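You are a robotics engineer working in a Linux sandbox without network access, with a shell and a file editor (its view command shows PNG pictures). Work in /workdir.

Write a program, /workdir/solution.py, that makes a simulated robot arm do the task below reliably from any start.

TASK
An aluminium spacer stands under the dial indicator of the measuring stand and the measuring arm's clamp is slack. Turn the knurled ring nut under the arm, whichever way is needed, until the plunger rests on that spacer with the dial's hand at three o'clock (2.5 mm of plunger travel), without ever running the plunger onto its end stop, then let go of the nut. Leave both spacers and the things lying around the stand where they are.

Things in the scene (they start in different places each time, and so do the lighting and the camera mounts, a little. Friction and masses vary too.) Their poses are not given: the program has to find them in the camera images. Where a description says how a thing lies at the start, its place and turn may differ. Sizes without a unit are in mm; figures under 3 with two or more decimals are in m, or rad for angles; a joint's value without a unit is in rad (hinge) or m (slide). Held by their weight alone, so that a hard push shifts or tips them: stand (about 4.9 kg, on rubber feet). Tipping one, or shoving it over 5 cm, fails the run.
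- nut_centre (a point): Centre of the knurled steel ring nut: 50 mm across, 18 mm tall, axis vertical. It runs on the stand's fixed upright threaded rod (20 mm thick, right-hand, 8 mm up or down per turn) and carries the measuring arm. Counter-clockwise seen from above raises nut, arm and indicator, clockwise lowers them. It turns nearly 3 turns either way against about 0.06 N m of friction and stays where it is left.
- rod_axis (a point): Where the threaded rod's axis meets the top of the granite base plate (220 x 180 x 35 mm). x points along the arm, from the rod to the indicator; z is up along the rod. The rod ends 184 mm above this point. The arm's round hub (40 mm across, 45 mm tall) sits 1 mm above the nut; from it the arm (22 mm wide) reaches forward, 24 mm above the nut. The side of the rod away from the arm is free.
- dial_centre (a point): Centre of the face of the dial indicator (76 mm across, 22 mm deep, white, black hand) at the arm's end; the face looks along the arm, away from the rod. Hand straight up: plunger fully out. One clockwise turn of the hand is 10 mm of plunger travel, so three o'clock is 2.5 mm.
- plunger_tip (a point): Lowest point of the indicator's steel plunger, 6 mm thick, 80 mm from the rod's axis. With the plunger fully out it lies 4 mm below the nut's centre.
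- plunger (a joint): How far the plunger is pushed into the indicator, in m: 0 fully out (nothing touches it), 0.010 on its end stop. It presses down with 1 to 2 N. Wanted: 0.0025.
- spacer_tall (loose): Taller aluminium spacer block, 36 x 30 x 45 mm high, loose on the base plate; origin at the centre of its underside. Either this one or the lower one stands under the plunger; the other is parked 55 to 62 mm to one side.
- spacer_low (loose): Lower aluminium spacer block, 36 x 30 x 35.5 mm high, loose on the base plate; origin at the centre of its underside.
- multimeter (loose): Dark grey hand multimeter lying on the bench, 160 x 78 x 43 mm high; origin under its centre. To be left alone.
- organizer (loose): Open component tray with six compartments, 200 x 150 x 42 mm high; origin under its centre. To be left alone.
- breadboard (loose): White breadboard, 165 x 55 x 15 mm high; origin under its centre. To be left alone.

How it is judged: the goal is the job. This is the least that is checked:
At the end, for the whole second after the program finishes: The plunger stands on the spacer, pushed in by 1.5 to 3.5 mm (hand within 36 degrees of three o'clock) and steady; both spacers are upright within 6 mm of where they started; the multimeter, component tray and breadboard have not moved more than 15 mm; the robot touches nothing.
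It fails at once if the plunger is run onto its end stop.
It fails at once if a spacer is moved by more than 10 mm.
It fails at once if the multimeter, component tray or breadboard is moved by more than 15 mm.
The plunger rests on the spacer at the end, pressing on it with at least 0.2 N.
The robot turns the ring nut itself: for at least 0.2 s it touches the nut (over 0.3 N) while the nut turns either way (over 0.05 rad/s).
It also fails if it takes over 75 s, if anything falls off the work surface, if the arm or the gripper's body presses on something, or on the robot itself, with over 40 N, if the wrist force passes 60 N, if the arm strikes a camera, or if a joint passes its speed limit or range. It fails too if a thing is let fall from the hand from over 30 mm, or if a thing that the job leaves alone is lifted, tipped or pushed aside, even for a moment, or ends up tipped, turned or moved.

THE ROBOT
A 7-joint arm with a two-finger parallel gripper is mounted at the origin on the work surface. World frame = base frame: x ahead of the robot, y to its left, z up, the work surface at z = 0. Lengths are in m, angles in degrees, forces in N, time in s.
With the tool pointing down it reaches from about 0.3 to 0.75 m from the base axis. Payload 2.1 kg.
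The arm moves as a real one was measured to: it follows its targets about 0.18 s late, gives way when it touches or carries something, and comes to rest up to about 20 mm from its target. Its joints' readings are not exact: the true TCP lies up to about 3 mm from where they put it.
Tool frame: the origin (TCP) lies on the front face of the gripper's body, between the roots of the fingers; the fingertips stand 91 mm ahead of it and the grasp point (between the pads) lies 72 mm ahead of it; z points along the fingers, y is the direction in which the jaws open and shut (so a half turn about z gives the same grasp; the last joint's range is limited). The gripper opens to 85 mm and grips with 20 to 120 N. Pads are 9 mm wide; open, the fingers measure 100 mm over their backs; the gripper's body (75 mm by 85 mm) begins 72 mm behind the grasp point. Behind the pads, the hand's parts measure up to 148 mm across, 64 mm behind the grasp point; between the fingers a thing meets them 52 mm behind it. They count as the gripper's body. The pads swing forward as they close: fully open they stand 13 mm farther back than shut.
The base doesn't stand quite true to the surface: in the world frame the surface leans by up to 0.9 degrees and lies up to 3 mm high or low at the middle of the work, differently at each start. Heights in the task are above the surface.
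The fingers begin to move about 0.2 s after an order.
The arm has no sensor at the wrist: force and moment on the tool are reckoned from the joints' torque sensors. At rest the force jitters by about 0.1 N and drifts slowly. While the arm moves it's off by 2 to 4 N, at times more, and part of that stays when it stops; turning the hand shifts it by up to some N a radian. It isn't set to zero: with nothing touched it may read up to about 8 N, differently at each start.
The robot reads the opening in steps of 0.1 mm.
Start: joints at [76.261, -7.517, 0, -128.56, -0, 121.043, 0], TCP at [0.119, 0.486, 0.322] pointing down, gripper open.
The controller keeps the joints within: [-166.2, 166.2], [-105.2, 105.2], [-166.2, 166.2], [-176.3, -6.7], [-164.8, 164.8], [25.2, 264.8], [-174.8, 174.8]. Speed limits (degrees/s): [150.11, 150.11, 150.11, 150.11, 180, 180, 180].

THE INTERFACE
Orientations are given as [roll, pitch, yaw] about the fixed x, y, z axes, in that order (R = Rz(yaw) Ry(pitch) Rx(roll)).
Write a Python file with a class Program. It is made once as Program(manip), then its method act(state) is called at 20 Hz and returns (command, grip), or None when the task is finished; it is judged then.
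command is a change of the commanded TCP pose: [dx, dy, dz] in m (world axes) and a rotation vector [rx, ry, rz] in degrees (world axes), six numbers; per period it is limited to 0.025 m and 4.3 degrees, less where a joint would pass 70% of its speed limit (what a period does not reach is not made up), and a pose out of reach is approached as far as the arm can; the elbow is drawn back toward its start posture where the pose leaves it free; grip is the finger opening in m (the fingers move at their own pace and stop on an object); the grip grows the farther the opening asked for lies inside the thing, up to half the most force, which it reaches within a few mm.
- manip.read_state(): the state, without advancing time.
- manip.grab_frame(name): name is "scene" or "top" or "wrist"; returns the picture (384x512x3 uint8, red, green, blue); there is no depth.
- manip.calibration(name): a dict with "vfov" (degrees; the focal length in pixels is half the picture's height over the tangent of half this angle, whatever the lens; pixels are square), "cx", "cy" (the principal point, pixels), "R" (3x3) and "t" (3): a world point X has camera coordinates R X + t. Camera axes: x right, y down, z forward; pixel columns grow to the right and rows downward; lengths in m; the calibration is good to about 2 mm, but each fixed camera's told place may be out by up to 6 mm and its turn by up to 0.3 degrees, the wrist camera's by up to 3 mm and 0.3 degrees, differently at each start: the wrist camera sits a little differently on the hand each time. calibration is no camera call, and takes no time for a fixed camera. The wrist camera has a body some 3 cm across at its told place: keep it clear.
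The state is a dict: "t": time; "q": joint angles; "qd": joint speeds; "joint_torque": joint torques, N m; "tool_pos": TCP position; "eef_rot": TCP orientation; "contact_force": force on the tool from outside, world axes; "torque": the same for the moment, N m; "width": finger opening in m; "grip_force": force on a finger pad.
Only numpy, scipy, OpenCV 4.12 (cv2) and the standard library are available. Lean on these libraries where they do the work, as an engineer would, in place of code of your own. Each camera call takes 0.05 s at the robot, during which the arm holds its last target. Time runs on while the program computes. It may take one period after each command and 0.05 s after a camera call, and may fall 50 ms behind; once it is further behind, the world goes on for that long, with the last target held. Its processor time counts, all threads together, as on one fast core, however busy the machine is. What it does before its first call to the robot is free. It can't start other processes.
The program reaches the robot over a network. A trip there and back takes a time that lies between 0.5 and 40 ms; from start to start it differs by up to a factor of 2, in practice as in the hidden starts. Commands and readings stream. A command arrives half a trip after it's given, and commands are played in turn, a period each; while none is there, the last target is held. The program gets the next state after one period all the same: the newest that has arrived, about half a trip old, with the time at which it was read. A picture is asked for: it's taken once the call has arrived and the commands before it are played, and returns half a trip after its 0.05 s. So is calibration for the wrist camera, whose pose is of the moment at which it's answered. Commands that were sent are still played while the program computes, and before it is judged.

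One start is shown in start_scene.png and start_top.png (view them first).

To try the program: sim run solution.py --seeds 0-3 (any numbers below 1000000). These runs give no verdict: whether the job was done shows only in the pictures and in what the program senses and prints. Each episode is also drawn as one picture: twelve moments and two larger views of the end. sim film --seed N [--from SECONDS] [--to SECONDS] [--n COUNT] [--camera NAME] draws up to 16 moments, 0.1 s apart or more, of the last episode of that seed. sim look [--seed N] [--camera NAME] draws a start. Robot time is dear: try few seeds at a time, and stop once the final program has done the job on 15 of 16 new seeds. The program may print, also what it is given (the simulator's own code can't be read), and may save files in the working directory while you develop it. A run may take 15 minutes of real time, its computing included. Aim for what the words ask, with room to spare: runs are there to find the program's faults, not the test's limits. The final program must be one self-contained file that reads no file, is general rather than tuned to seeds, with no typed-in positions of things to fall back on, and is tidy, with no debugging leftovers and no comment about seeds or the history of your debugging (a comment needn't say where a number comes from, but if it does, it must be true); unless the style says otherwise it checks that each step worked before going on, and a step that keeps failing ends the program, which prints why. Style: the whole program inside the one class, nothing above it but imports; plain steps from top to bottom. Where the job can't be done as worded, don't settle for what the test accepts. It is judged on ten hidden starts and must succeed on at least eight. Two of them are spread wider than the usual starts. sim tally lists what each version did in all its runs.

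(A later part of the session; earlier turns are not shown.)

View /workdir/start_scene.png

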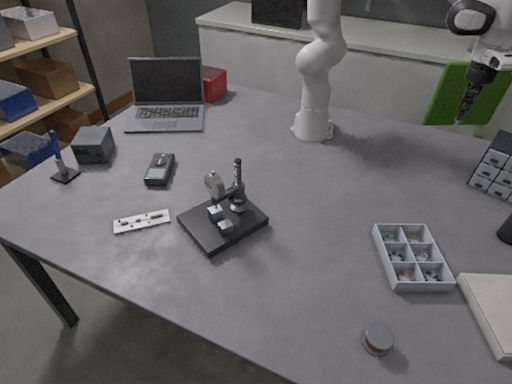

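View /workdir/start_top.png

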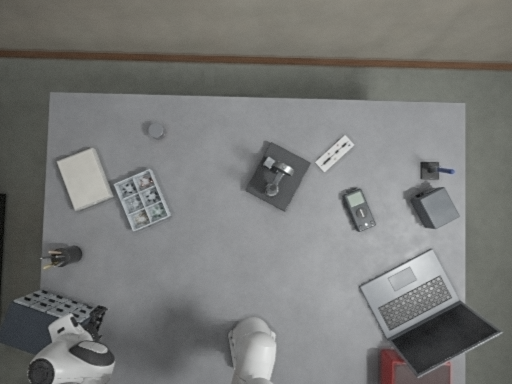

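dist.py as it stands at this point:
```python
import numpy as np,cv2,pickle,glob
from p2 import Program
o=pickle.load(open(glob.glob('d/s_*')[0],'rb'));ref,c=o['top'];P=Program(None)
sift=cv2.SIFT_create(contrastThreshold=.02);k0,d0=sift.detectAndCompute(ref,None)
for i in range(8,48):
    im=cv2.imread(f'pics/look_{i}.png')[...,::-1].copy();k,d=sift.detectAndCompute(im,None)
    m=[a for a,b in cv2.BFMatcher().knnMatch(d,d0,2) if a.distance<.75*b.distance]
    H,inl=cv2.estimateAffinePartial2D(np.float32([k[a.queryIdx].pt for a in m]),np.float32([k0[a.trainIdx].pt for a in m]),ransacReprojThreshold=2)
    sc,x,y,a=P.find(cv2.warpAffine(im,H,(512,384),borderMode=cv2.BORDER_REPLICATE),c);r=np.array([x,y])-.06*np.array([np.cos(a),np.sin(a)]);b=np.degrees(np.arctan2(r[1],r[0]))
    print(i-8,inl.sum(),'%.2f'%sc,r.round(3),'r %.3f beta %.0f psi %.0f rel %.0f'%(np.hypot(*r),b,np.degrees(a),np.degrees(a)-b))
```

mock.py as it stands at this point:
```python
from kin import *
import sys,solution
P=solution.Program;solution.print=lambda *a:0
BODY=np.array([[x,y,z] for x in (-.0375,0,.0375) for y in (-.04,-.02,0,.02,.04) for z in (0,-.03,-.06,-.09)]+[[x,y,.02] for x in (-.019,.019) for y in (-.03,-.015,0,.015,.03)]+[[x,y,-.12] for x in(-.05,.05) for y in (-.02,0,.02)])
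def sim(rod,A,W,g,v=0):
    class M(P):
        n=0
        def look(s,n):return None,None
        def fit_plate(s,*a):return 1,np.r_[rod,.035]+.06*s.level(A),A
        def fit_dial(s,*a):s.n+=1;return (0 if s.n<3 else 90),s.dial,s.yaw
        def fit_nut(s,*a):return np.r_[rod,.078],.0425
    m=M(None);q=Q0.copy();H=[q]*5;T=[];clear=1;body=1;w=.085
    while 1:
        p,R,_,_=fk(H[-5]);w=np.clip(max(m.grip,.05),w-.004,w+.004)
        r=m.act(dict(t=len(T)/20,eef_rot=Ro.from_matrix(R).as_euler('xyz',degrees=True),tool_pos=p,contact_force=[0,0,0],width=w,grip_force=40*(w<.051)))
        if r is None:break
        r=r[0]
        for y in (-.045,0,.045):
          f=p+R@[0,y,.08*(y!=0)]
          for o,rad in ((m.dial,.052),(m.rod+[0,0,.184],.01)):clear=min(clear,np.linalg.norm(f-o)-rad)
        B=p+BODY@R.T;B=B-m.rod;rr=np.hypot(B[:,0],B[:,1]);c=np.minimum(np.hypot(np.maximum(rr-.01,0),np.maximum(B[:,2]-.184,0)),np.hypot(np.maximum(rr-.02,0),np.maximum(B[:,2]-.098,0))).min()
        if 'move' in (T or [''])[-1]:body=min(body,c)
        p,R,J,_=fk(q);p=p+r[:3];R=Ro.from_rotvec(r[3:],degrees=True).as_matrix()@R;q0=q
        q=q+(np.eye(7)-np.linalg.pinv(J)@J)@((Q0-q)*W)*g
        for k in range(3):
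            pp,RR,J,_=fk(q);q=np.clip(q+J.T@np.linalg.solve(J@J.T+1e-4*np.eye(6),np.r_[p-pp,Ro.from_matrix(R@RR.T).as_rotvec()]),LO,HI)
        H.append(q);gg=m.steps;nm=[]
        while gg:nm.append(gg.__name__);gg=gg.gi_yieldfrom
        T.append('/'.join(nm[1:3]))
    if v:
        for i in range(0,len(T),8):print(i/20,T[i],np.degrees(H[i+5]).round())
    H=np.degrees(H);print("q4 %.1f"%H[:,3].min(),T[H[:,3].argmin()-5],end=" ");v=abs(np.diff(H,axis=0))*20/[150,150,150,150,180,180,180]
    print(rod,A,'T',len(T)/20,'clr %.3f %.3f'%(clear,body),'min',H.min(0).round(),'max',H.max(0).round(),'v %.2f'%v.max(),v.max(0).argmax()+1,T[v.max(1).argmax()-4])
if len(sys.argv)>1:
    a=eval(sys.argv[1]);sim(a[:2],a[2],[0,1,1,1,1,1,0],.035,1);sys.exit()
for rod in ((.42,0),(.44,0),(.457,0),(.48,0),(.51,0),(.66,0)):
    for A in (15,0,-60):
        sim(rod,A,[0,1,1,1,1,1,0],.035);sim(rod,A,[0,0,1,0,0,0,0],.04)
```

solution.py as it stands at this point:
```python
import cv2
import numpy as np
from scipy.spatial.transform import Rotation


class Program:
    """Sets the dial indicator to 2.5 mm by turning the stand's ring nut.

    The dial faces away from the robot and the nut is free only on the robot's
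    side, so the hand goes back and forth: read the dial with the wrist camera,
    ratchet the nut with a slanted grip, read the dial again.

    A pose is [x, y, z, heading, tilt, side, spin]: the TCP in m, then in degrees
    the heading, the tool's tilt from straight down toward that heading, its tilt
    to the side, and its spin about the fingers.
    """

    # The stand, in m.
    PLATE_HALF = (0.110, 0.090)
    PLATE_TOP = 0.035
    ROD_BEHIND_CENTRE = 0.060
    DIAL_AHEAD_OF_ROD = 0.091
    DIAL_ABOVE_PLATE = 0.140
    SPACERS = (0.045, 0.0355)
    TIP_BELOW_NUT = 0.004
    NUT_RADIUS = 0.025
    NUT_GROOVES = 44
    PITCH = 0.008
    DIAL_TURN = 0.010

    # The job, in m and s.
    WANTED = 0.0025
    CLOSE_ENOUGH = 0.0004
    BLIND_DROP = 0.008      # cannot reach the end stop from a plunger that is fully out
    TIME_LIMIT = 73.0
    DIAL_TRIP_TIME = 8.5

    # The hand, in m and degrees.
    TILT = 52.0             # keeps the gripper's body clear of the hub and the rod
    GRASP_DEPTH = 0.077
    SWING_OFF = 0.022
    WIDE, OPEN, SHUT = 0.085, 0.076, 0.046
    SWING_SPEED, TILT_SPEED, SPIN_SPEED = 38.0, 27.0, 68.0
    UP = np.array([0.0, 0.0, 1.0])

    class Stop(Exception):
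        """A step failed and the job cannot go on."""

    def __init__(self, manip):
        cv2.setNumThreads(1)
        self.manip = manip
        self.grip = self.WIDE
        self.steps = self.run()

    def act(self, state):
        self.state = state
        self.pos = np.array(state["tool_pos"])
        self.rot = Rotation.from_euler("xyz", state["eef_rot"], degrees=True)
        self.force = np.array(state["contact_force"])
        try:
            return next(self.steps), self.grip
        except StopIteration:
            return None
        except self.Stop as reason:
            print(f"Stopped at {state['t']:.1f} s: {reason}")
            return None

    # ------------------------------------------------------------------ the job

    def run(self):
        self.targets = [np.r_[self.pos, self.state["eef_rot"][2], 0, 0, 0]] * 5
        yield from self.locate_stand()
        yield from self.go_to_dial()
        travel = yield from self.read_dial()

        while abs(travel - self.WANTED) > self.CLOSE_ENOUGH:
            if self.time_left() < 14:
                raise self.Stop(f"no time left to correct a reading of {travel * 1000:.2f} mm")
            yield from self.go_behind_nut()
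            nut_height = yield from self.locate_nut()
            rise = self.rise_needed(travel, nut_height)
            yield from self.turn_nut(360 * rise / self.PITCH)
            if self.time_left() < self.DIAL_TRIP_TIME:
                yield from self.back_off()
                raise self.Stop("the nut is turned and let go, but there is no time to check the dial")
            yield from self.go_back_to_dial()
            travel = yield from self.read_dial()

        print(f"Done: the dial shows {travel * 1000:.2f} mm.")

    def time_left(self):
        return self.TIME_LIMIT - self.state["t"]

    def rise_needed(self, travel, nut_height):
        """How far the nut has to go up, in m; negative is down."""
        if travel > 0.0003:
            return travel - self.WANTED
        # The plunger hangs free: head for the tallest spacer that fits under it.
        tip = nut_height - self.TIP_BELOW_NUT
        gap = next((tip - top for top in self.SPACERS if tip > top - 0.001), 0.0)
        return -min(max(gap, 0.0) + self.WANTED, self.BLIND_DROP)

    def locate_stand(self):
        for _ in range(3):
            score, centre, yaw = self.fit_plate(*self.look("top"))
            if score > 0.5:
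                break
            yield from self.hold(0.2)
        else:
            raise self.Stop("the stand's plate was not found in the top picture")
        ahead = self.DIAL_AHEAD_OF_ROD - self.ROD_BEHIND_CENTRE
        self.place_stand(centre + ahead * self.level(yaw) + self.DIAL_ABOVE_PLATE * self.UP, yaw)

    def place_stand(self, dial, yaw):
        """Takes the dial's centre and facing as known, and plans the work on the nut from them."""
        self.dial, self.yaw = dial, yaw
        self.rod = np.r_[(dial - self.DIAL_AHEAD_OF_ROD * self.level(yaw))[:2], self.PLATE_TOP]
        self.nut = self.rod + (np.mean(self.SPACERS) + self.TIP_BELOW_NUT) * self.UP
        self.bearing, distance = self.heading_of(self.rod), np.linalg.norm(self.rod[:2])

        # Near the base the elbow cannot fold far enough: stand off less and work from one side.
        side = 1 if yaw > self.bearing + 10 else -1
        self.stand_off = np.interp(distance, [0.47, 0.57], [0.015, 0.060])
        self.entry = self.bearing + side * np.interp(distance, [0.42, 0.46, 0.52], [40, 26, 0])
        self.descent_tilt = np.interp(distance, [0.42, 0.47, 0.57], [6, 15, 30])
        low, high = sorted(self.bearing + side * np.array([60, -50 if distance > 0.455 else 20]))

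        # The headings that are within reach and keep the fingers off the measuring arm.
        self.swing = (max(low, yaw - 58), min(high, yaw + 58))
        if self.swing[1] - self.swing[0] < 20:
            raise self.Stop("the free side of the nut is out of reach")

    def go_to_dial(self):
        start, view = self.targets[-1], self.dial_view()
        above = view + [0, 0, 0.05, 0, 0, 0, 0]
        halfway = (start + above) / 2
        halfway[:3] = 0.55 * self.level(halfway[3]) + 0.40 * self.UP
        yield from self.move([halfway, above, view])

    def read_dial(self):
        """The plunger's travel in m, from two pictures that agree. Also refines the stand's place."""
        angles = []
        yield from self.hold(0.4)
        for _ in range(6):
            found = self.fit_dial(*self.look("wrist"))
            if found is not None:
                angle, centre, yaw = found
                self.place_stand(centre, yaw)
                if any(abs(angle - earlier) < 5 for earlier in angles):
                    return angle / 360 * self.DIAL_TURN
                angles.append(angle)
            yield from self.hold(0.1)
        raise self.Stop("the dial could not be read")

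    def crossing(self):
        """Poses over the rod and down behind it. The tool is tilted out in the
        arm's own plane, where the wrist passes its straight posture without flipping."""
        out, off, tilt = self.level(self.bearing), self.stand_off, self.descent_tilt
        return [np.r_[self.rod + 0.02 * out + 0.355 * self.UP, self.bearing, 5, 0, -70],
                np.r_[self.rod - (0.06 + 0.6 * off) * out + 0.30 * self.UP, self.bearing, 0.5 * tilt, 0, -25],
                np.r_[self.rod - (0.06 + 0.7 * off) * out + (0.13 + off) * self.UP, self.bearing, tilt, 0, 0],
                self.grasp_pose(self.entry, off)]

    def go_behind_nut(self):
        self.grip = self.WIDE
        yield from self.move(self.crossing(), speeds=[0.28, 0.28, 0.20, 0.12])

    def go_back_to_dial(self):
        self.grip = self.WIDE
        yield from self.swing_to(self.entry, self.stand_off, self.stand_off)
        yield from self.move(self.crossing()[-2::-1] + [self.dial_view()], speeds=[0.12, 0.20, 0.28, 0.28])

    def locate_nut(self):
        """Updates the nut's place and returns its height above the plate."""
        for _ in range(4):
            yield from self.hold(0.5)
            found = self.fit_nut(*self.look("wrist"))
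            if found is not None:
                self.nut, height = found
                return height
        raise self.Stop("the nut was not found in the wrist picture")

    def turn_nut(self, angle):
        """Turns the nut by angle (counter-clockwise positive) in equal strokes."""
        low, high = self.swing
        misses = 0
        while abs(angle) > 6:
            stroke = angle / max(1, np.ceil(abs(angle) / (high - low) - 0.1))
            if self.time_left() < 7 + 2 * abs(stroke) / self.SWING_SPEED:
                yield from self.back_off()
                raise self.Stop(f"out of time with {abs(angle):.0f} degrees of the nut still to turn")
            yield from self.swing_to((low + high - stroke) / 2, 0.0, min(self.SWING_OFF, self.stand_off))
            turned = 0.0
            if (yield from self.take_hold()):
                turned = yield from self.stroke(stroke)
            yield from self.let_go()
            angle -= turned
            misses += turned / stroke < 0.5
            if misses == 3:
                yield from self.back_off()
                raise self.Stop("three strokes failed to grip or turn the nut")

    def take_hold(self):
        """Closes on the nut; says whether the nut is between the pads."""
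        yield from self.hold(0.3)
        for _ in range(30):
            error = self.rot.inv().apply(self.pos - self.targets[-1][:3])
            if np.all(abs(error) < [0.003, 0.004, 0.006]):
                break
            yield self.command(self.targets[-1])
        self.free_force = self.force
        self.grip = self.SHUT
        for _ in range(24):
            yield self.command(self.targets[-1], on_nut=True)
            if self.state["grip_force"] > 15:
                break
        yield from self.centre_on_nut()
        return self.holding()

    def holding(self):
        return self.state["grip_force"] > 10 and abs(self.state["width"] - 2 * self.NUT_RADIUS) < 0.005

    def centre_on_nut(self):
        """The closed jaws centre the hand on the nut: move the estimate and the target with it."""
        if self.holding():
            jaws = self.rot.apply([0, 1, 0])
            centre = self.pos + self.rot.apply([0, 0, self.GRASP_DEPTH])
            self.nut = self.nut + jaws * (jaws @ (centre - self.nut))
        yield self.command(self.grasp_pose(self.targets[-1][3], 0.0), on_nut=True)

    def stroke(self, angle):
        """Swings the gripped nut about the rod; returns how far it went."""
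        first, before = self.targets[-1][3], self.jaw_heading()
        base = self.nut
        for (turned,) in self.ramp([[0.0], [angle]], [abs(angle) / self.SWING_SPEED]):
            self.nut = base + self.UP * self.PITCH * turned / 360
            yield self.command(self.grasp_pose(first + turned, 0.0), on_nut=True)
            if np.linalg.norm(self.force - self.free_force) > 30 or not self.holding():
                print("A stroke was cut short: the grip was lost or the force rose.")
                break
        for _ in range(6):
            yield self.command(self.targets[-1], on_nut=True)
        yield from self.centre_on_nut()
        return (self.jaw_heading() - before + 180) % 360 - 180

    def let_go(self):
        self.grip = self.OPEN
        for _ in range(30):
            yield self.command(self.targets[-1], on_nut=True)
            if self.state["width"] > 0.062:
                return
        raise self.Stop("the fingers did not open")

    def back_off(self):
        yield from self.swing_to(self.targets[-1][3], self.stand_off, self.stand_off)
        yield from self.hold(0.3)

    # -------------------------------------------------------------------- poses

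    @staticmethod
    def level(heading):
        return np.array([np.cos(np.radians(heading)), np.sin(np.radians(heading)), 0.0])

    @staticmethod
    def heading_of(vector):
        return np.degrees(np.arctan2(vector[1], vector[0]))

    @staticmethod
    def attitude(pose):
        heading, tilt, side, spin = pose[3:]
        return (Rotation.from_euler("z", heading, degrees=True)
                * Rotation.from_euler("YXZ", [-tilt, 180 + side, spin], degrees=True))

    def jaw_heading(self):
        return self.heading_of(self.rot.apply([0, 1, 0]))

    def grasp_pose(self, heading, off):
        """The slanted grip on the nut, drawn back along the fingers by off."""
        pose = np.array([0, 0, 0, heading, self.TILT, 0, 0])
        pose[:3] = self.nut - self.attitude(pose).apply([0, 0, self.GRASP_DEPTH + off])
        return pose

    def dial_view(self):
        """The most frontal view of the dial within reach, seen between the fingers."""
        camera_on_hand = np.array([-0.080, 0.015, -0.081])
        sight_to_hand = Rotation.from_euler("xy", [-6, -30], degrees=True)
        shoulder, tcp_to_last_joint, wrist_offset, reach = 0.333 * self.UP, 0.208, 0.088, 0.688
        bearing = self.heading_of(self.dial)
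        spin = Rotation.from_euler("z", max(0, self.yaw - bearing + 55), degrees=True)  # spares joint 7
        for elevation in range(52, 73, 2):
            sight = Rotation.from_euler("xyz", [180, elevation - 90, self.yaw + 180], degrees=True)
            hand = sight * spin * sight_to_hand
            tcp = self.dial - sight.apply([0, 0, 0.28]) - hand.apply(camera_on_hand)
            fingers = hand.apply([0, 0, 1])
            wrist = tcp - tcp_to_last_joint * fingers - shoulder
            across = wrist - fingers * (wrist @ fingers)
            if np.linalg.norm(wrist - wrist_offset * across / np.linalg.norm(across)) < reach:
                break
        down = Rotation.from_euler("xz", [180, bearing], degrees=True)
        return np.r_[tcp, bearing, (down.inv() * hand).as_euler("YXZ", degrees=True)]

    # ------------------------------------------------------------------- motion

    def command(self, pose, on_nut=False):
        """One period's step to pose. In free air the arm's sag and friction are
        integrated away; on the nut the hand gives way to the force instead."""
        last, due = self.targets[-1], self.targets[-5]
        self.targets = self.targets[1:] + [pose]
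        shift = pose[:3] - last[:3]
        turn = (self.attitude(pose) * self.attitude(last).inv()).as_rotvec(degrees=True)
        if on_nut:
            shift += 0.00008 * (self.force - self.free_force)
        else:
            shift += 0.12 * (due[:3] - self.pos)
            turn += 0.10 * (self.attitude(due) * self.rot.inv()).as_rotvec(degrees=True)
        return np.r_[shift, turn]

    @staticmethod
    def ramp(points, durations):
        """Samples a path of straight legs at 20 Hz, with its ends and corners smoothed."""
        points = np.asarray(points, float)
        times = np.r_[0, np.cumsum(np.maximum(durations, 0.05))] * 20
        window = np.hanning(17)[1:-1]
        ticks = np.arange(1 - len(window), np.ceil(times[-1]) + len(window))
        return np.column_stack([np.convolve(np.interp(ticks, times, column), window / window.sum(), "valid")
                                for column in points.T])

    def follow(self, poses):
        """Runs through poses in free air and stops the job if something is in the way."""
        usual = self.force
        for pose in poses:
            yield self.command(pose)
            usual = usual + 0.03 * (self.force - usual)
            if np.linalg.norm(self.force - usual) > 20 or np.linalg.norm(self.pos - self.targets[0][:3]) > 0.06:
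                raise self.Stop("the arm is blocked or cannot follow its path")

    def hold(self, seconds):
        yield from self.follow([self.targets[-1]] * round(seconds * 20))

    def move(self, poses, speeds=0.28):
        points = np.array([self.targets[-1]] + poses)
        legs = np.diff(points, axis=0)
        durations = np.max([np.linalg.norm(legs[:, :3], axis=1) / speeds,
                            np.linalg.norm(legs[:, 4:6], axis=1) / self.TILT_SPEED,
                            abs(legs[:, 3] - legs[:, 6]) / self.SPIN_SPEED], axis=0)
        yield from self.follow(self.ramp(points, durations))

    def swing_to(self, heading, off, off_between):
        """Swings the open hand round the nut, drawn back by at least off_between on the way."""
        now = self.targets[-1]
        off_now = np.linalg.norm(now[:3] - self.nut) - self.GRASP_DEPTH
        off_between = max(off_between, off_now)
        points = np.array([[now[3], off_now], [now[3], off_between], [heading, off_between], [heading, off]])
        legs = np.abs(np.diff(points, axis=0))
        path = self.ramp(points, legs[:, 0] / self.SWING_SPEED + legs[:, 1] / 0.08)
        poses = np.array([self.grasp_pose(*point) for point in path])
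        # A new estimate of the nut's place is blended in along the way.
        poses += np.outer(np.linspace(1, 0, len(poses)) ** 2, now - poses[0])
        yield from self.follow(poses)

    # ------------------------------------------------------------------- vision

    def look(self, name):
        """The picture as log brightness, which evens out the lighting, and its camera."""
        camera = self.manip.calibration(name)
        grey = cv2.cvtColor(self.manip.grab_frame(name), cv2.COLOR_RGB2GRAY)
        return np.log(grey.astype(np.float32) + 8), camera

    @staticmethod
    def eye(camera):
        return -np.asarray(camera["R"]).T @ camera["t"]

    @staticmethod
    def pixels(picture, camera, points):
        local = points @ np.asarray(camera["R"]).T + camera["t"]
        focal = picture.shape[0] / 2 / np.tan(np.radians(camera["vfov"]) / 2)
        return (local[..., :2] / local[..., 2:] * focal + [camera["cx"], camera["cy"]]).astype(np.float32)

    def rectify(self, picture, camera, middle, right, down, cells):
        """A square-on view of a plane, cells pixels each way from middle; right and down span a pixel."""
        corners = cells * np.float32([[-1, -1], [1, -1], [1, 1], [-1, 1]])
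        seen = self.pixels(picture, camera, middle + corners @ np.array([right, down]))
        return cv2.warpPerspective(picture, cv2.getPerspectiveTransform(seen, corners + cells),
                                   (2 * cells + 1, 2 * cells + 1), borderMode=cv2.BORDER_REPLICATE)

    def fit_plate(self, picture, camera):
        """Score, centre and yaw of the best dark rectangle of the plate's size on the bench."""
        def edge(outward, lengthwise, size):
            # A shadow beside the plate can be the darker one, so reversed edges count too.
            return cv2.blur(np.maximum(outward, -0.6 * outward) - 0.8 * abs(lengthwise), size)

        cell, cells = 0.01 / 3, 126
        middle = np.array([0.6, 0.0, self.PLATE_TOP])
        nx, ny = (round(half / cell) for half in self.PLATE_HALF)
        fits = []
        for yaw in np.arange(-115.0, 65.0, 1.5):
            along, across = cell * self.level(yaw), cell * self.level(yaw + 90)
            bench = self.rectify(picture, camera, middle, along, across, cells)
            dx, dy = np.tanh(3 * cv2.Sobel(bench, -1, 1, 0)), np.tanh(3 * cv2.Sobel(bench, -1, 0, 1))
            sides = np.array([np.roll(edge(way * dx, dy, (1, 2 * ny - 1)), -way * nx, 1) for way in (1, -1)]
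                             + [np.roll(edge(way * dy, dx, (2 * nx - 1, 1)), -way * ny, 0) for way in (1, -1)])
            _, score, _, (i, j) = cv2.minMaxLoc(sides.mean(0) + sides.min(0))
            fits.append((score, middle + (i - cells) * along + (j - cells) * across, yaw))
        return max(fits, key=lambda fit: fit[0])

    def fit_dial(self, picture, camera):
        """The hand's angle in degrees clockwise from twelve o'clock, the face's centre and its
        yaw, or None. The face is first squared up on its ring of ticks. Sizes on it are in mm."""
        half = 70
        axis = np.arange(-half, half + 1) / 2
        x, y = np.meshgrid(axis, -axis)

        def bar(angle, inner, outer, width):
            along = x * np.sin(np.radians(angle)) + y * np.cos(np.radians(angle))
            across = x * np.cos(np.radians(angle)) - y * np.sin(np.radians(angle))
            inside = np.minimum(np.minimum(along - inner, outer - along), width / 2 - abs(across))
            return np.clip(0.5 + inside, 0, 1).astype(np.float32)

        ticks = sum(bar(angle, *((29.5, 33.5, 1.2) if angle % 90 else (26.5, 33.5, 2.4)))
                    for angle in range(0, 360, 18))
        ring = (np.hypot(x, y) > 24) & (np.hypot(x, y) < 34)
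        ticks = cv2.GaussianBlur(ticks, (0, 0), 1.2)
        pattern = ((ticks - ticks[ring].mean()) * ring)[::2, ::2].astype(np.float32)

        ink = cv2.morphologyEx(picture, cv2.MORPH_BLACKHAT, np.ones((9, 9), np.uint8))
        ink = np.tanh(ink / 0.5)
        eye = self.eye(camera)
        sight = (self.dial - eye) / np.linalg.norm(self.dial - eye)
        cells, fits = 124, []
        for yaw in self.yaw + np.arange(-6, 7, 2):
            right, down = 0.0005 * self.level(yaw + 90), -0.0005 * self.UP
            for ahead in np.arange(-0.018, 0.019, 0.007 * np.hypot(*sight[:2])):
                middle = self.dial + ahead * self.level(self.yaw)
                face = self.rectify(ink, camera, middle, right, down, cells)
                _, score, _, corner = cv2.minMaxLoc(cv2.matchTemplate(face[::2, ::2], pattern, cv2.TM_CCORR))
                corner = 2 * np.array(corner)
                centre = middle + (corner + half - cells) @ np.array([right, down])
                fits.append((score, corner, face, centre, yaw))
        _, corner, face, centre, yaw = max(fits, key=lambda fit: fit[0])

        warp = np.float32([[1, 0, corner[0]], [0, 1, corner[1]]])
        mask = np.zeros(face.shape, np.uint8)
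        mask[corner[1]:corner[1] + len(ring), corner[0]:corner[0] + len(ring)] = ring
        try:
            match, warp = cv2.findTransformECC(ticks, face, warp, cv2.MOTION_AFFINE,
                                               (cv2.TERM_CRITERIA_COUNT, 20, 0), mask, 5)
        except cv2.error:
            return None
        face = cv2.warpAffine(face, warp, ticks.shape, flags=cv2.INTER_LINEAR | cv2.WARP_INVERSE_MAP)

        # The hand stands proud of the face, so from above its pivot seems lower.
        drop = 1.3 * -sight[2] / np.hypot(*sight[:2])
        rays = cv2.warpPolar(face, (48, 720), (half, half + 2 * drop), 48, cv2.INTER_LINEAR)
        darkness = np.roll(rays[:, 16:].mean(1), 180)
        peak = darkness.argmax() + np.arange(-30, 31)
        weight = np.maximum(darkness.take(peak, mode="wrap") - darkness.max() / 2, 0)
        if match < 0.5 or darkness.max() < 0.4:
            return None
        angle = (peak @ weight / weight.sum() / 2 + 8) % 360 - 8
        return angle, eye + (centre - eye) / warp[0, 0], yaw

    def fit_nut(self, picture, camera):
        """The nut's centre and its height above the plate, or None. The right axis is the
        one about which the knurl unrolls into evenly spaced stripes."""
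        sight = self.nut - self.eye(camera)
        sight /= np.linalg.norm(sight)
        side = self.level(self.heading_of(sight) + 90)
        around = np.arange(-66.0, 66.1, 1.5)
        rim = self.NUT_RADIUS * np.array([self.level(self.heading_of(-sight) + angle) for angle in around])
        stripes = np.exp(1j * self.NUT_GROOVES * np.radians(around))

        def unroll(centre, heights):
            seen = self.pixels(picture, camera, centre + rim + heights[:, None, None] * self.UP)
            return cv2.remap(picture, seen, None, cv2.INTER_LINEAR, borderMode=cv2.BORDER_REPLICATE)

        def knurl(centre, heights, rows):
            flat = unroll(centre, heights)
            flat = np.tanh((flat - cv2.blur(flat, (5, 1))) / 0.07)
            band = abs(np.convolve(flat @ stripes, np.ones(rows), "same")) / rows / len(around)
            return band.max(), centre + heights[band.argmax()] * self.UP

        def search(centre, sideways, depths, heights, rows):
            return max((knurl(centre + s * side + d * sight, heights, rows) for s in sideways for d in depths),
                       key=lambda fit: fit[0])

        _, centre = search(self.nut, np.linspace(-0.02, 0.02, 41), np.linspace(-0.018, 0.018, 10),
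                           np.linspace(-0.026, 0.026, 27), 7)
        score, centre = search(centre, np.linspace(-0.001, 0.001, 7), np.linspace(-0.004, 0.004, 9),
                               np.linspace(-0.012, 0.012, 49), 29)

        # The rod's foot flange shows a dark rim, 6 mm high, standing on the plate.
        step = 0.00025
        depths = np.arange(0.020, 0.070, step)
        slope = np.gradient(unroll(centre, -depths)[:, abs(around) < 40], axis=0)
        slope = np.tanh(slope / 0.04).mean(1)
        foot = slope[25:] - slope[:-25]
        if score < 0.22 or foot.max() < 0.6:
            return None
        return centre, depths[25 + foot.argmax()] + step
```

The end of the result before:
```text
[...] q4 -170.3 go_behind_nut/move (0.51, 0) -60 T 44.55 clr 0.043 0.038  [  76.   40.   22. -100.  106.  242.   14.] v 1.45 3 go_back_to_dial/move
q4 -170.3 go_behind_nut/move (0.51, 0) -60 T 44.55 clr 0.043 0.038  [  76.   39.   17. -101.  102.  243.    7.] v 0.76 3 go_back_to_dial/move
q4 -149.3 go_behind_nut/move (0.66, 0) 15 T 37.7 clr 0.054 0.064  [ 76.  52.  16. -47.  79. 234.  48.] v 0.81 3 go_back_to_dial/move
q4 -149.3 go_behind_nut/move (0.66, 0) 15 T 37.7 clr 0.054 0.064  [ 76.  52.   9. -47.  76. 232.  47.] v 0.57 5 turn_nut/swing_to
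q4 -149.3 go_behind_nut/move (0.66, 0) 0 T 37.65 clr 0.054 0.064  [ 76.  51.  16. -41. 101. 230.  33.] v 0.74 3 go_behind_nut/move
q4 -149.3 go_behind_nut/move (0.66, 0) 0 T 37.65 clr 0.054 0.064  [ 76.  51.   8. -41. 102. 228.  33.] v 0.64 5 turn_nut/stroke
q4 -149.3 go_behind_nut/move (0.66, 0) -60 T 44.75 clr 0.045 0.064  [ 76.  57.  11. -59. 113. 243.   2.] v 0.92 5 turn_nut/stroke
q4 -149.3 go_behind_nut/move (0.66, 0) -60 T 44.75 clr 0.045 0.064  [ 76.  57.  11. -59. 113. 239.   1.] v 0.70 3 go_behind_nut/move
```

```bash
cd /workdir; export OMP_NUM_THREADS=1 OPENBLAS_NUM_THREADS=1; cat > dist.py <<'E'
import numpy as np,cv2,pickle,glob
from solution import Program
ref,c=pickle.load(open(glob.glob('d/s_*')[0],'rb'))['top'];P=Program(None)
L=lambda im:np.log(cv2.cvtColor(im,cv2.COLOR_RGB2GRAY).astype(np.float32)+8)
def N(im,s):g=L(im);return np.tanh((cv2.GaussianBlur(g,(0,0),s)-cv2.GaussianBlur(g,(0,0),3*s))*10)
from scipy.spatial.transform import Rotation as Ro
ys,xs=np.nonzero(np.ones(ref.shape[:2]));R=[]
pts=cv2.goodFeaturesToTrack(N(ref,1.2),70,.02,14,mask=cv2.rectangle(cv2.rectangle(np.pad(np.ones((290,470),np.uint8),((76,18),(21,21))),(110,110),(400,260),0,-1),(0,290),(130,384),0,-1))[:,0].astype(int)
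n0=N(ref,1.2)
for i in range(8,100):
    im=cv2.imread(f'pics/look_{i}.png')[...,::-1].copy();n=np.pad(N(im,1.2),60);A=[];B=[]
    for x,y in pts:
        r=cv2.matchTemplate(n[y:y+121,x:x+121],n0[y-14:y+15,x-14:x+15],cv2.TM_CCOEFF_NORMED);_,s,_,(u,v)=cv2.minMaxLoc(r)
        if s>.6:A.append((x+u-46,y+v-46));B.append((x,y))
    H,inl=cv2.findHomography(np.float32(A),np.float32(B),cv2.RANSAC,2)
    sc,p,a=P.fit_plate(L(cv2.warpPerspective(im,H,(512,384),borderMode=cv2.BORDER_REPLICATE)),c);r=p-.06*P.level(a);b=P.heading_of(r)
    R.append((i-8,inl.sum(),sc,p[0],p[1],np.hypot(*r[:2]),b,a,a-b))
R=np.array(R);np.set_printoptions(precision=3,suppress=True,linewidth=200)
R=R[R[:,2]>.5];print(len(R))
for k in (5,8):o=R[R[:,k].argsort()];print(o[:9],'\n',o[-5:])
E
python3 dist.py
```

```text
92
[[ 65.     36.      1.007   0.495   0.096   0.455  15.125 -22.    -37.125]
 [ 36.     37.      1.199   0.512   0.075   0.458   8.939   3.5    -5.439]
 [ 44.     43.      1.297   0.531   0.017   0.472   2.721  -5.5    -8.221]
 [ 70.     43.      1.11    0.538   0.045   0.482   6.179  -7.    -13.179]
 [ 48.     39.      1.335   0.539   0.006   0.487   4.021 -28.    -32.021]
 [ 73.     38.      1.137   0.547  -0.047   0.489  -5.588   0.5     6.088]
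 [ 60.     43.      1.022   0.532  -0.162   0.499 -15.115 -32.5   -17.385]
 [ 19.     42.      1.118   0.552   0.016   0.501   5.202 -29.5   -34.702]
 [ 35.     37.      1.21    0.557   0.054   0.502   7.142  -8.5   -15.642]] 
 [[ 40.     45.      1.203   0.682  -0.008   0.644   3.31  -49.    -52.31 ]
 [  4.     40.      1.268   0.699  -0.062   0.649  -2.552 -34.    -31.448]
 [ 46.     36.      1.396   0.701  -0.031   0.652   0.344 -35.5   -35.844]
 [ 82.     41.      1.286   0.691   0.136   0.655  13.997 -22.    -35.997]
 [ 12.     39.      1.324   0.67    0.168   0.66   18.424 -43.    -61.424]]
[[ 28.     36.      0.972   0.585   0.046   0.561   9.892 -56.5   -66.392]
 [ 89.     45.      1.254   0.566  -0.008   0.538   4.631 -59.5   -64.131]
 [ 12.     39.      1.324   0.67    0.168   0.66   18.424 -43.    -61.424]
 [ 15.     43.      1.111   0.637  -0.007   0.604   4.043 -55.    -59.043]
 [ 23.     40.      0.971   0.668  -0.031   0.635   1.74  -56.5   -58.24 ]
 [  7.     44.      1.238   0.603  -0.034   0.57    1.591 -56.5   -58.091]
 [ 29.     42.      1.339   0.627   0.058   0.594   9.85  -46.    -55.85 ]
 [ 40.     45.      1.203   0.682  -0.008   0.644   3.31  -49.    -52.31 ]
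 [ 27.     40.      0.933   0.641   0.066   0.605  10.088 -41.5   -51.588]] 
 [[ 53.     40.      1.31    0.661  -0.056   0.603  -5.08   -2.5     2.58 ]
 [ 75.     37.      1.35    0.543  -0.145   0.502 -15.347 -11.5     3.847]
 [ 84.     40.      1.154   0.631   0.112   0.581   9.542  15.5     5.958]
 [ 73.     38.      1.137   0.547  -0.047   0.489  -5.588   0.5     6.088]
 [ 56.     43.      1.132   0.658  -0.092   0.606  -9.222   5.     14.222]]
```

```bash
cd /workdir; python3 - <<'E'
s=open('solution.py').read()
def rep(a,b):
    global s
    assert a in s,a
    s=s.replace(a,b)
a=s.index("        # Near the base the elbow");b=s.index("        # The headings that")
s=s[:a]+'''        # Near the base the elbow cannot fold far enough: stand off less, or come in from one side.
        side = 1 if yaw > self.bearing + 10 else -1
        self.cramped = distance < 0.49
        self.entry = self.bearing + 38 * side * self.cramped
        self.stand_off = 0.040 if self.cramped else np.interp(distance, [0.47, 0.57], [0.015, 0.060])
        self.swing_off = np.interp(distance, [0.44, 0.49], [0.008, 0.022])
        low, high = sorted(self.bearing + side * np.array([60, -50 if distance > 0.46 else 18]))

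'''+s[b:]
a=s.index("    def crossing");b=s.index("    def locate_nut")
s=s[:a]+'''    def crossing(self):
        """Poses over the rod and down behind it. The tool is tilted out in the
        arm's own plane, where the wrist passes its straight posture without flipping."""
        out, off = self.level(self.bearing), self.stand_off
        if self.cramped:
            way_down = [(0.32 * self.UP, self.bearing, 56, 0),
                        (0.30 * self.UP - 0.10 * self.level(self.entry), self.entry, self.TILT, 0)]
        else:
            way_down = [(0.30 * self.UP - (0.06 + 0.6 * off) * out, self.bearing, 12, -25),
                        ((0.13 + off) * self.UP - (0.06 + 0.7 * off) * out, self.bearing, 12 + 300 * off, 0)]
        over = (0.355 * self.UP + 0.02 * out, self.bearing, 20 if self.cramped else 5, -70)
        return [np.r_[self.rod + place, heading, tilt, 0, spin]
                for place, heading, tilt, spin in [over] + way_down] + [self.grasp_pose(self.entry, off)]

    def go_behind_nut(self):
        self.grip = self.WIDE
        yield from self.move(self.crossing(), speeds=[0.28, 0.28, 0.20, 0.12])

    def go_back_to_dial(self):
        self.grip = self.WIDE
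        yield from self.swing_to(self.entry, self.stand_off)
        yield from self.move(self.crossing()[-2::-1] + [self.dial_view()], speeds=[0.12, 0.20, 0.28, 0.28])

'''+s[b:]
rep("    SWING_OFF = 0.022\n","")
rep("0.0, min(self.SWING_OFF, self.stand_off))","0.0)")
rep("self.stand_off, self.stand_off)","self.stand_off)")
rep("def swing_to(self, heading, off, off_between):","def swing_to(self, heading, off):")
rep("drawn back by at least off_between on the way.","drawn back a little on the way, and ends off short of it.")
rep("""        off_between = max(off_between, off_now)
        points = np.array([[now[3], off_now], [now[3], off_between], [heading, off_between], [heading, off]])""","""        points = np.array([[now[3], off_now], [now[3], self.swing_off], [heading, self.swing_off], [heading, off]])""")
rep("""                            abs(legs[:, 3] - legs[:, 6]) / self.SPIN_SPEED], axis=0)""","""                            abs(legs[:, 3]) / self.SWING_SPEED,
                            abs(legs[:, 3] - legs[:, 6]) / self.SPIN_SPEED], axis=0)""")
open('solution.py','w').write(s)
m=open('mock.py').read().replace("(.42,0),(.44,0),(.457,0),(.48,0),(.51,0),(.66,0)","(.42,0),(.44,0),(.462,0),(.488,0),(.492,0),(.53,0),(.68,0)")
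open('mock.py','w').write(m)
E
export OMP_NUM_THREADS=1 OPENBLAS_NUM_THREADS=1; python3 mock.py
```

```text
q4 -176.3 go_behind_nut/move (0.42, 0) 15 T 49.7 clr 0.030 0.049 min [  -8.  -75. -112. -176.  -27.   92. -121.] max [ 83.  20.  12. -93.  39. 235.   0.] v 0.50 3 go_behind_nut/move
q4 -176.3 go_behind_nut/move (0.42, 0) 15 T 49.5 clr 0.030 0.052 min [  -6. -105. -112. -176.  -22.   92. -175.] max [146.  20.  12. -80. 133. 265.   0.] v 1.29 1 turn_nut/stroke
q4 -176.3 go_behind_nut/move (0.42, 0) 0 T 54.15 clr 0.031 0.047 min [ -83.  -70.  -30. -176.  -52.   92. -126.] max [ 76.  20. 112. -91.  24. 230. 111.] v 0.61 1 go_back_to_dial/move
q4 -176.3 go_behind_nut/move (0.42, 0) 0 T 36.6 clr 0.035 0.052 min [ -78. -105.  -20. -176. -104.   92. -125.] max [ 76.  20. 106. -91.  30. 250. 175.] v 1.75 2 turn_nut/swing_to
q4 -176.3 go_behind_nut/move (0.42, 0) -60 T 50.35 clr 0.033 0.047 min [ -86.  -71.  -55. -176.  -52.  108. -138.] max [  76.   -2.  114. -113.   33.  234.  112.] v 0.65 3 go_behind_nut/move
q4 -176.3 go_behind_nut/move (0.42, 0) -60 T 36.95 clr 0.040 0.051 min [ -81. -105.  -35. -176. -105.  108. -138.] max [  76.   -2.  109. -113.   46.  246.  175.] v 1.56 2 turn_nut/stroke
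q4 -176.2 go_behind_nut/move (0.44, 0) 15 T 49.75 clr 0.047 0.047 min [  -9.  -73. -112. -176.  -27.   91. -122.] max [ 87.  24.  13. -88.  40. 234.   0.] v 0.55 3 go_back_to_dial/move
q4 -176.2 go_behind_nut/move (0.44, 0) 15 T 49.55 clr 0.045 0.050 min [  -1. -105. -114. -176.  -21.   91. -175.] max [150.  24.  11. -71. 136. 265.   0.] v 2.38 2 turn_nut/swing_to
q4 -176.2 go_behind_nut/move (0.44, 0) 0 T 52.7 clr 0.046 0.047 min [ -85.  -70.  -32. -176.  -53.   91. -127.] max [ 76.  24. 112. -85.  27. 230. 109.] v 0.75 1 go_back_to_dial/move
q4 -175.4 go_behind_nut/move (0.44, 0) 0 T 36.65 clr 0.046 0.050 min [ -82. -105.  -20. -175. -103.   90. -126.] max [ 76.  24. 106. -85.  34. 250. 175.] v 1.32 2 turn_nut/stroke
q4 -176.1 go_behind_nut/move (0.44, 0) -60 T 48.85 clr 0.040 0.047 min [ -88.  -71.  -56. -176.  -54.  108. -140.] max [  76.    2.  113. -113.   36.  233.  110.] v 0.76 1 go_back_to_dial/move
q4 -175.0 turn_nut/swing_to (0.44, 0) -60 T 37.0 clr 0.040 0.050 min [ -85. -105.  -34. -175. -105.  108. -139.] max [  76.    2.  109. -113.   49.  246.  175.] v 1.74 5 turn_nut/stroke
q4 -172.8 go_behind_nut/move (0.462, 0) 15 T 16.6 clr 0.047 0.050 min [  -0.  -74. -125. -173.  -19.   89. -123.] max [160.  28.   1. -81.  54. 265.   0.] v 1.07 4 turn_nut/stroke
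q4 -172.8 go_behind_nut/move (0.462, 0) 15 T 16.6 clr 0.047 0.050 min [  -1. -105. -107. -173.  -21.   89. -123.] max [166.  28.   2. -81.  43. 265.   0.] v 4.64 1 turn_nut/stroke
q4 -172.9 turn_nut/swing_to (0.462, 0) 0 T 41.3 clr 0.046 0.048 min [-162.  -68.  -32. -173.  -63.   89. -128.] max [ 76.  29. 138. -79.  32. 265.  93.] v 0.81 1 go_back_to_dial/move
q4 -172.7 turn_nut/swing_to (0.462, 0) 0 T 13.05 clr 0.046 0.050 min [-127.  -84.  -20. -173.  -27.   89. -127.] max [ 76.  28. 111. -79.  39. 265.  87.] v 0.75 3 go_behind_nut/move
q4 -172.8 turn_nut/swing_to (0.462, 0) -60 T 46.8 clr 0.040 0.047 min [-108.  -70.  -55. -173.  -56.  108. -142.] max [  76.    7.  118. -111.   40.  251.  103.] v 0.99 1 go_back_to_dial/move
q4 -173.2 turn_nut/swing_to (0.462, 0) -60 T 50.5 clr 0.029 0.042 min [-104. -105.  -33. -173. -165.  108. -140.] max [ 76.   9. 111. -97.  53. 265. 175.] v 1.37 5 turn_nut/stroke
q4 -168.7 go_behind_nut/move (0.488, 0) 15 T 42.3 clr 0.020 0.000 min [ -11.  -71. -131. -169.  -27.   87. -125.] max [166.  34.  13. -72.  67. 265.   0.] v 0.74 4 turn_nut/stroke
q4 -168.7 go_behind_nut/move (0.488, 0) 15 T 16.65 clr 0.047 0.050 min [  -1. -105. -106. -169.  -21.   87. -124.] max [164.  34.   2. -72.  37. 265.   0.] v 4.43 1 turn_nut/stroke
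q4 -169.9 turn_nut/swing_to (0.488, 0) 0 T 41.75 clr 0.046 0.047 min [-160.  -64.  -36. -170.  -63.   86. -129.] max [ 76.  35. 136. -69.  35. 265.  90.] v 1.25 1 go_back_to_dial/move
q4 -170.2 turn_nut/swing_to (0.488, 0) 0 T 13.15 clr 0.046 0.050 min [-134.  -76.  -19. -170.  -38.   86. -129.] max [ 76.  34. 111. -69.  46. 265.  74.] v 0.86 3 go_behind_nut/move
q4 -169.9 turn_nut/swing_to (0.488, 0) -60 T 47.45 clr 0.040 0.047 min [-110.  -67.  -55. -170.  -61.  107. -144.] max [  76.   12.  117. -105.   45.  248.  101.] v 1.54 1 go_back_to_dial/move
q4 -170.5 turn_nut/swing_to (0.488, 0) -60 T 42.35 clr 0.040 0.050 min [-106. -105.  -31. -171. -105.  107. -141.] max [  76.   10.  113. -105.   59.  265.  175.] v 2.29 5 turn_nut/stroke
q4 -172.1 go_behind_nut/move (0.492, 0) 15 T 38.2 clr 0.049 0.032 min [ -46.  -28.  -21. -172.  -95.   86. -126.] max [ 76.  35.  23. -71.  62. 247.  14.] v 0.60 3 go_back_to_dial/move
q4 -172.1 go_behind_nut/move (0.492, 0) 15 T 38.2 clr 0.049 0.032 min [ -29.  -28.  -18. -172.  -91.   86. -125.] max [ 76.  35.  14. -71.  63. 246.  14.] v 0.44 5 turn_nut/swing_to
q4 -172.1 go_behind_nut/move (0.492, 0) 0 T 37.9 clr 0.049 0.032 min [ -49.  -28.  -23. -172.  -72.   85. -129.] max [ 76.  36.  25. -67.  87. 247.  15.] v 0.68 3 go_back_to_dial/move
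q4 -172.1 go_behind_nut/move (0.492, 0) 0 T 37.9 clr 0.049 0.032 min [ -26.  -28.  -19. -172.  -71.   85. -129.] max [ 76.  35.  13. -67.  84. 246.   7.] v 0.44 5 turn_nut/swing_to
q4 -172.1 go_behind_nut/move (0.492, 0) -60 T 44.65 clr 0.044 0.032 min [ -10.  -28.  -33. -172.   -4.  107. -141.] max [  76.   38.   11. -105.  105.  246.   16.] v 0.75 3 go_back_to_dial/move
q4 -172.1 go_behind_nut/move (0.492, 0) -60 T 44.65 clr 0.044 0.032 min [  -8.  -28.  -31. -172.   -2.  107. -141.] max [  76.   38.    7. -105.  100.  246.    9.] v 0.57 7 go_back_to_dial/move
q4 -168.8 go_behind_nut/move (0.53, 0) 15 T 38.0 clr 0.051 0.046 min [ -42.  -23.  -19. -169.  -97.   84. -127.] max [ 76.  42.  19. -59.  63. 241.  21.] v 0.62 3 go_back_to_dial/move
q4 -168.8 go_behind_nut/move (0.53, 0) 15 T 38.0 clr 0.051 0.046 min [ -28.  -23.  -18. -169.  -92.   84. -126.] max [ 76.  41.   9. -59.  63. 240.  20.] v 0.43 5 turn_nut/swing_to
q4 -168.8 go_behind_nut/move (0.53, 0) 0 T 37.65 clr 0.051 0.046 min [ -48.  -23.  -20. -169.  -73.   86. -129.] max [ 76.  39.  22. -61.  88. 241.  12.] v 0.65 3 go_back_to_dial/move
q4 -168.8 go_behind_nut/move (0.53, 0) 0 T 37.65 clr 0.051 0.046 min [ -26.  -23.  -19. -169.  -72.   86. -128.] max [ 76.  39.   8. -61.  85. 240.  10.] v 0.44 5 turn_nut/swing_to
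q4 -168.8 go_behind_nut/move (0.53, 0) -60 T 44.6 clr 0.043 0.046 min [ -13.  -23.  -31. -169.   -4.  105. -142.] max [ 76.  41.   9. -96. 107. 241.  12.] v 0.67 3 go_back_to_dial/move
q4 -168.8 go_behind_nut/move (0.53, 0) -60 T 44.6 clr 0.043 0.046 min [ -11.  -23.  -29. -169.   -2.  105. -142.] max [ 76.  41.   5. -96. 102. 241.   6.] v 0.57 7 go_behind_nut/move
q4 -145.6 go_behind_nut/move (0.68, 0) 15 T 37.85 clr 0.053 0.064 min [ -50.  -11.  -32. -146. -112.   86. -128.] max [ 76.  62.  29. -22.  80. 235.  53.] v 1.33 4 go_to_dial/move
q4 -145.6 go_behind_nut/move (0.68, 0) 15 T 37.85 clr 0.053 0.064 min [ -41.  -11.  -21. -146. -113.   86. -126.] max [ 76.  61.  20. -22.  78. 230.  54.] v 1.32 4 go_to_dial/move
q4 -145.6 go_behind_nut/move (0.68, 0) 0 T 37.8 clr 0.052 0.064 min [ -48.  -11.  -22. -146.  -97.   84. -128.] max [ 76.  61.  28. -21. 105. 229.  38.] v 1.19 4 go_to_dial/move
q4 -145.6 go_behind_nut/move (0.68, 0) 0 T 37.8 clr 0.052 0.064 min [ -41.  -11.  -21. -146.  -94.   84. -127.] max [ 76.  61.  20. -21. 107. 225.  37.] v 1.20 4 go_to_dial/move
q4 -145.7 go_behind_nut/move (0.68, 0) -60 T 44.9 clr 0.047 0.064 min [ -14.  -12.  -31. -146.   -2.  103. -134.] max [ 76.  61.  12. -62. 114. 243.   0.] v 1.31 5 turn_nut/stroke
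q4 -145.6 go_behind_nut/move (0.68, 0) -60 T 44.9 clr 0.047 0.064 min [ -14.  -12.  -25. -146.   -2.  103. -134.] max [ 76.  60.  12. -62. 114. 238.   0.] v 0.64 5 turn_nut/stroke
```

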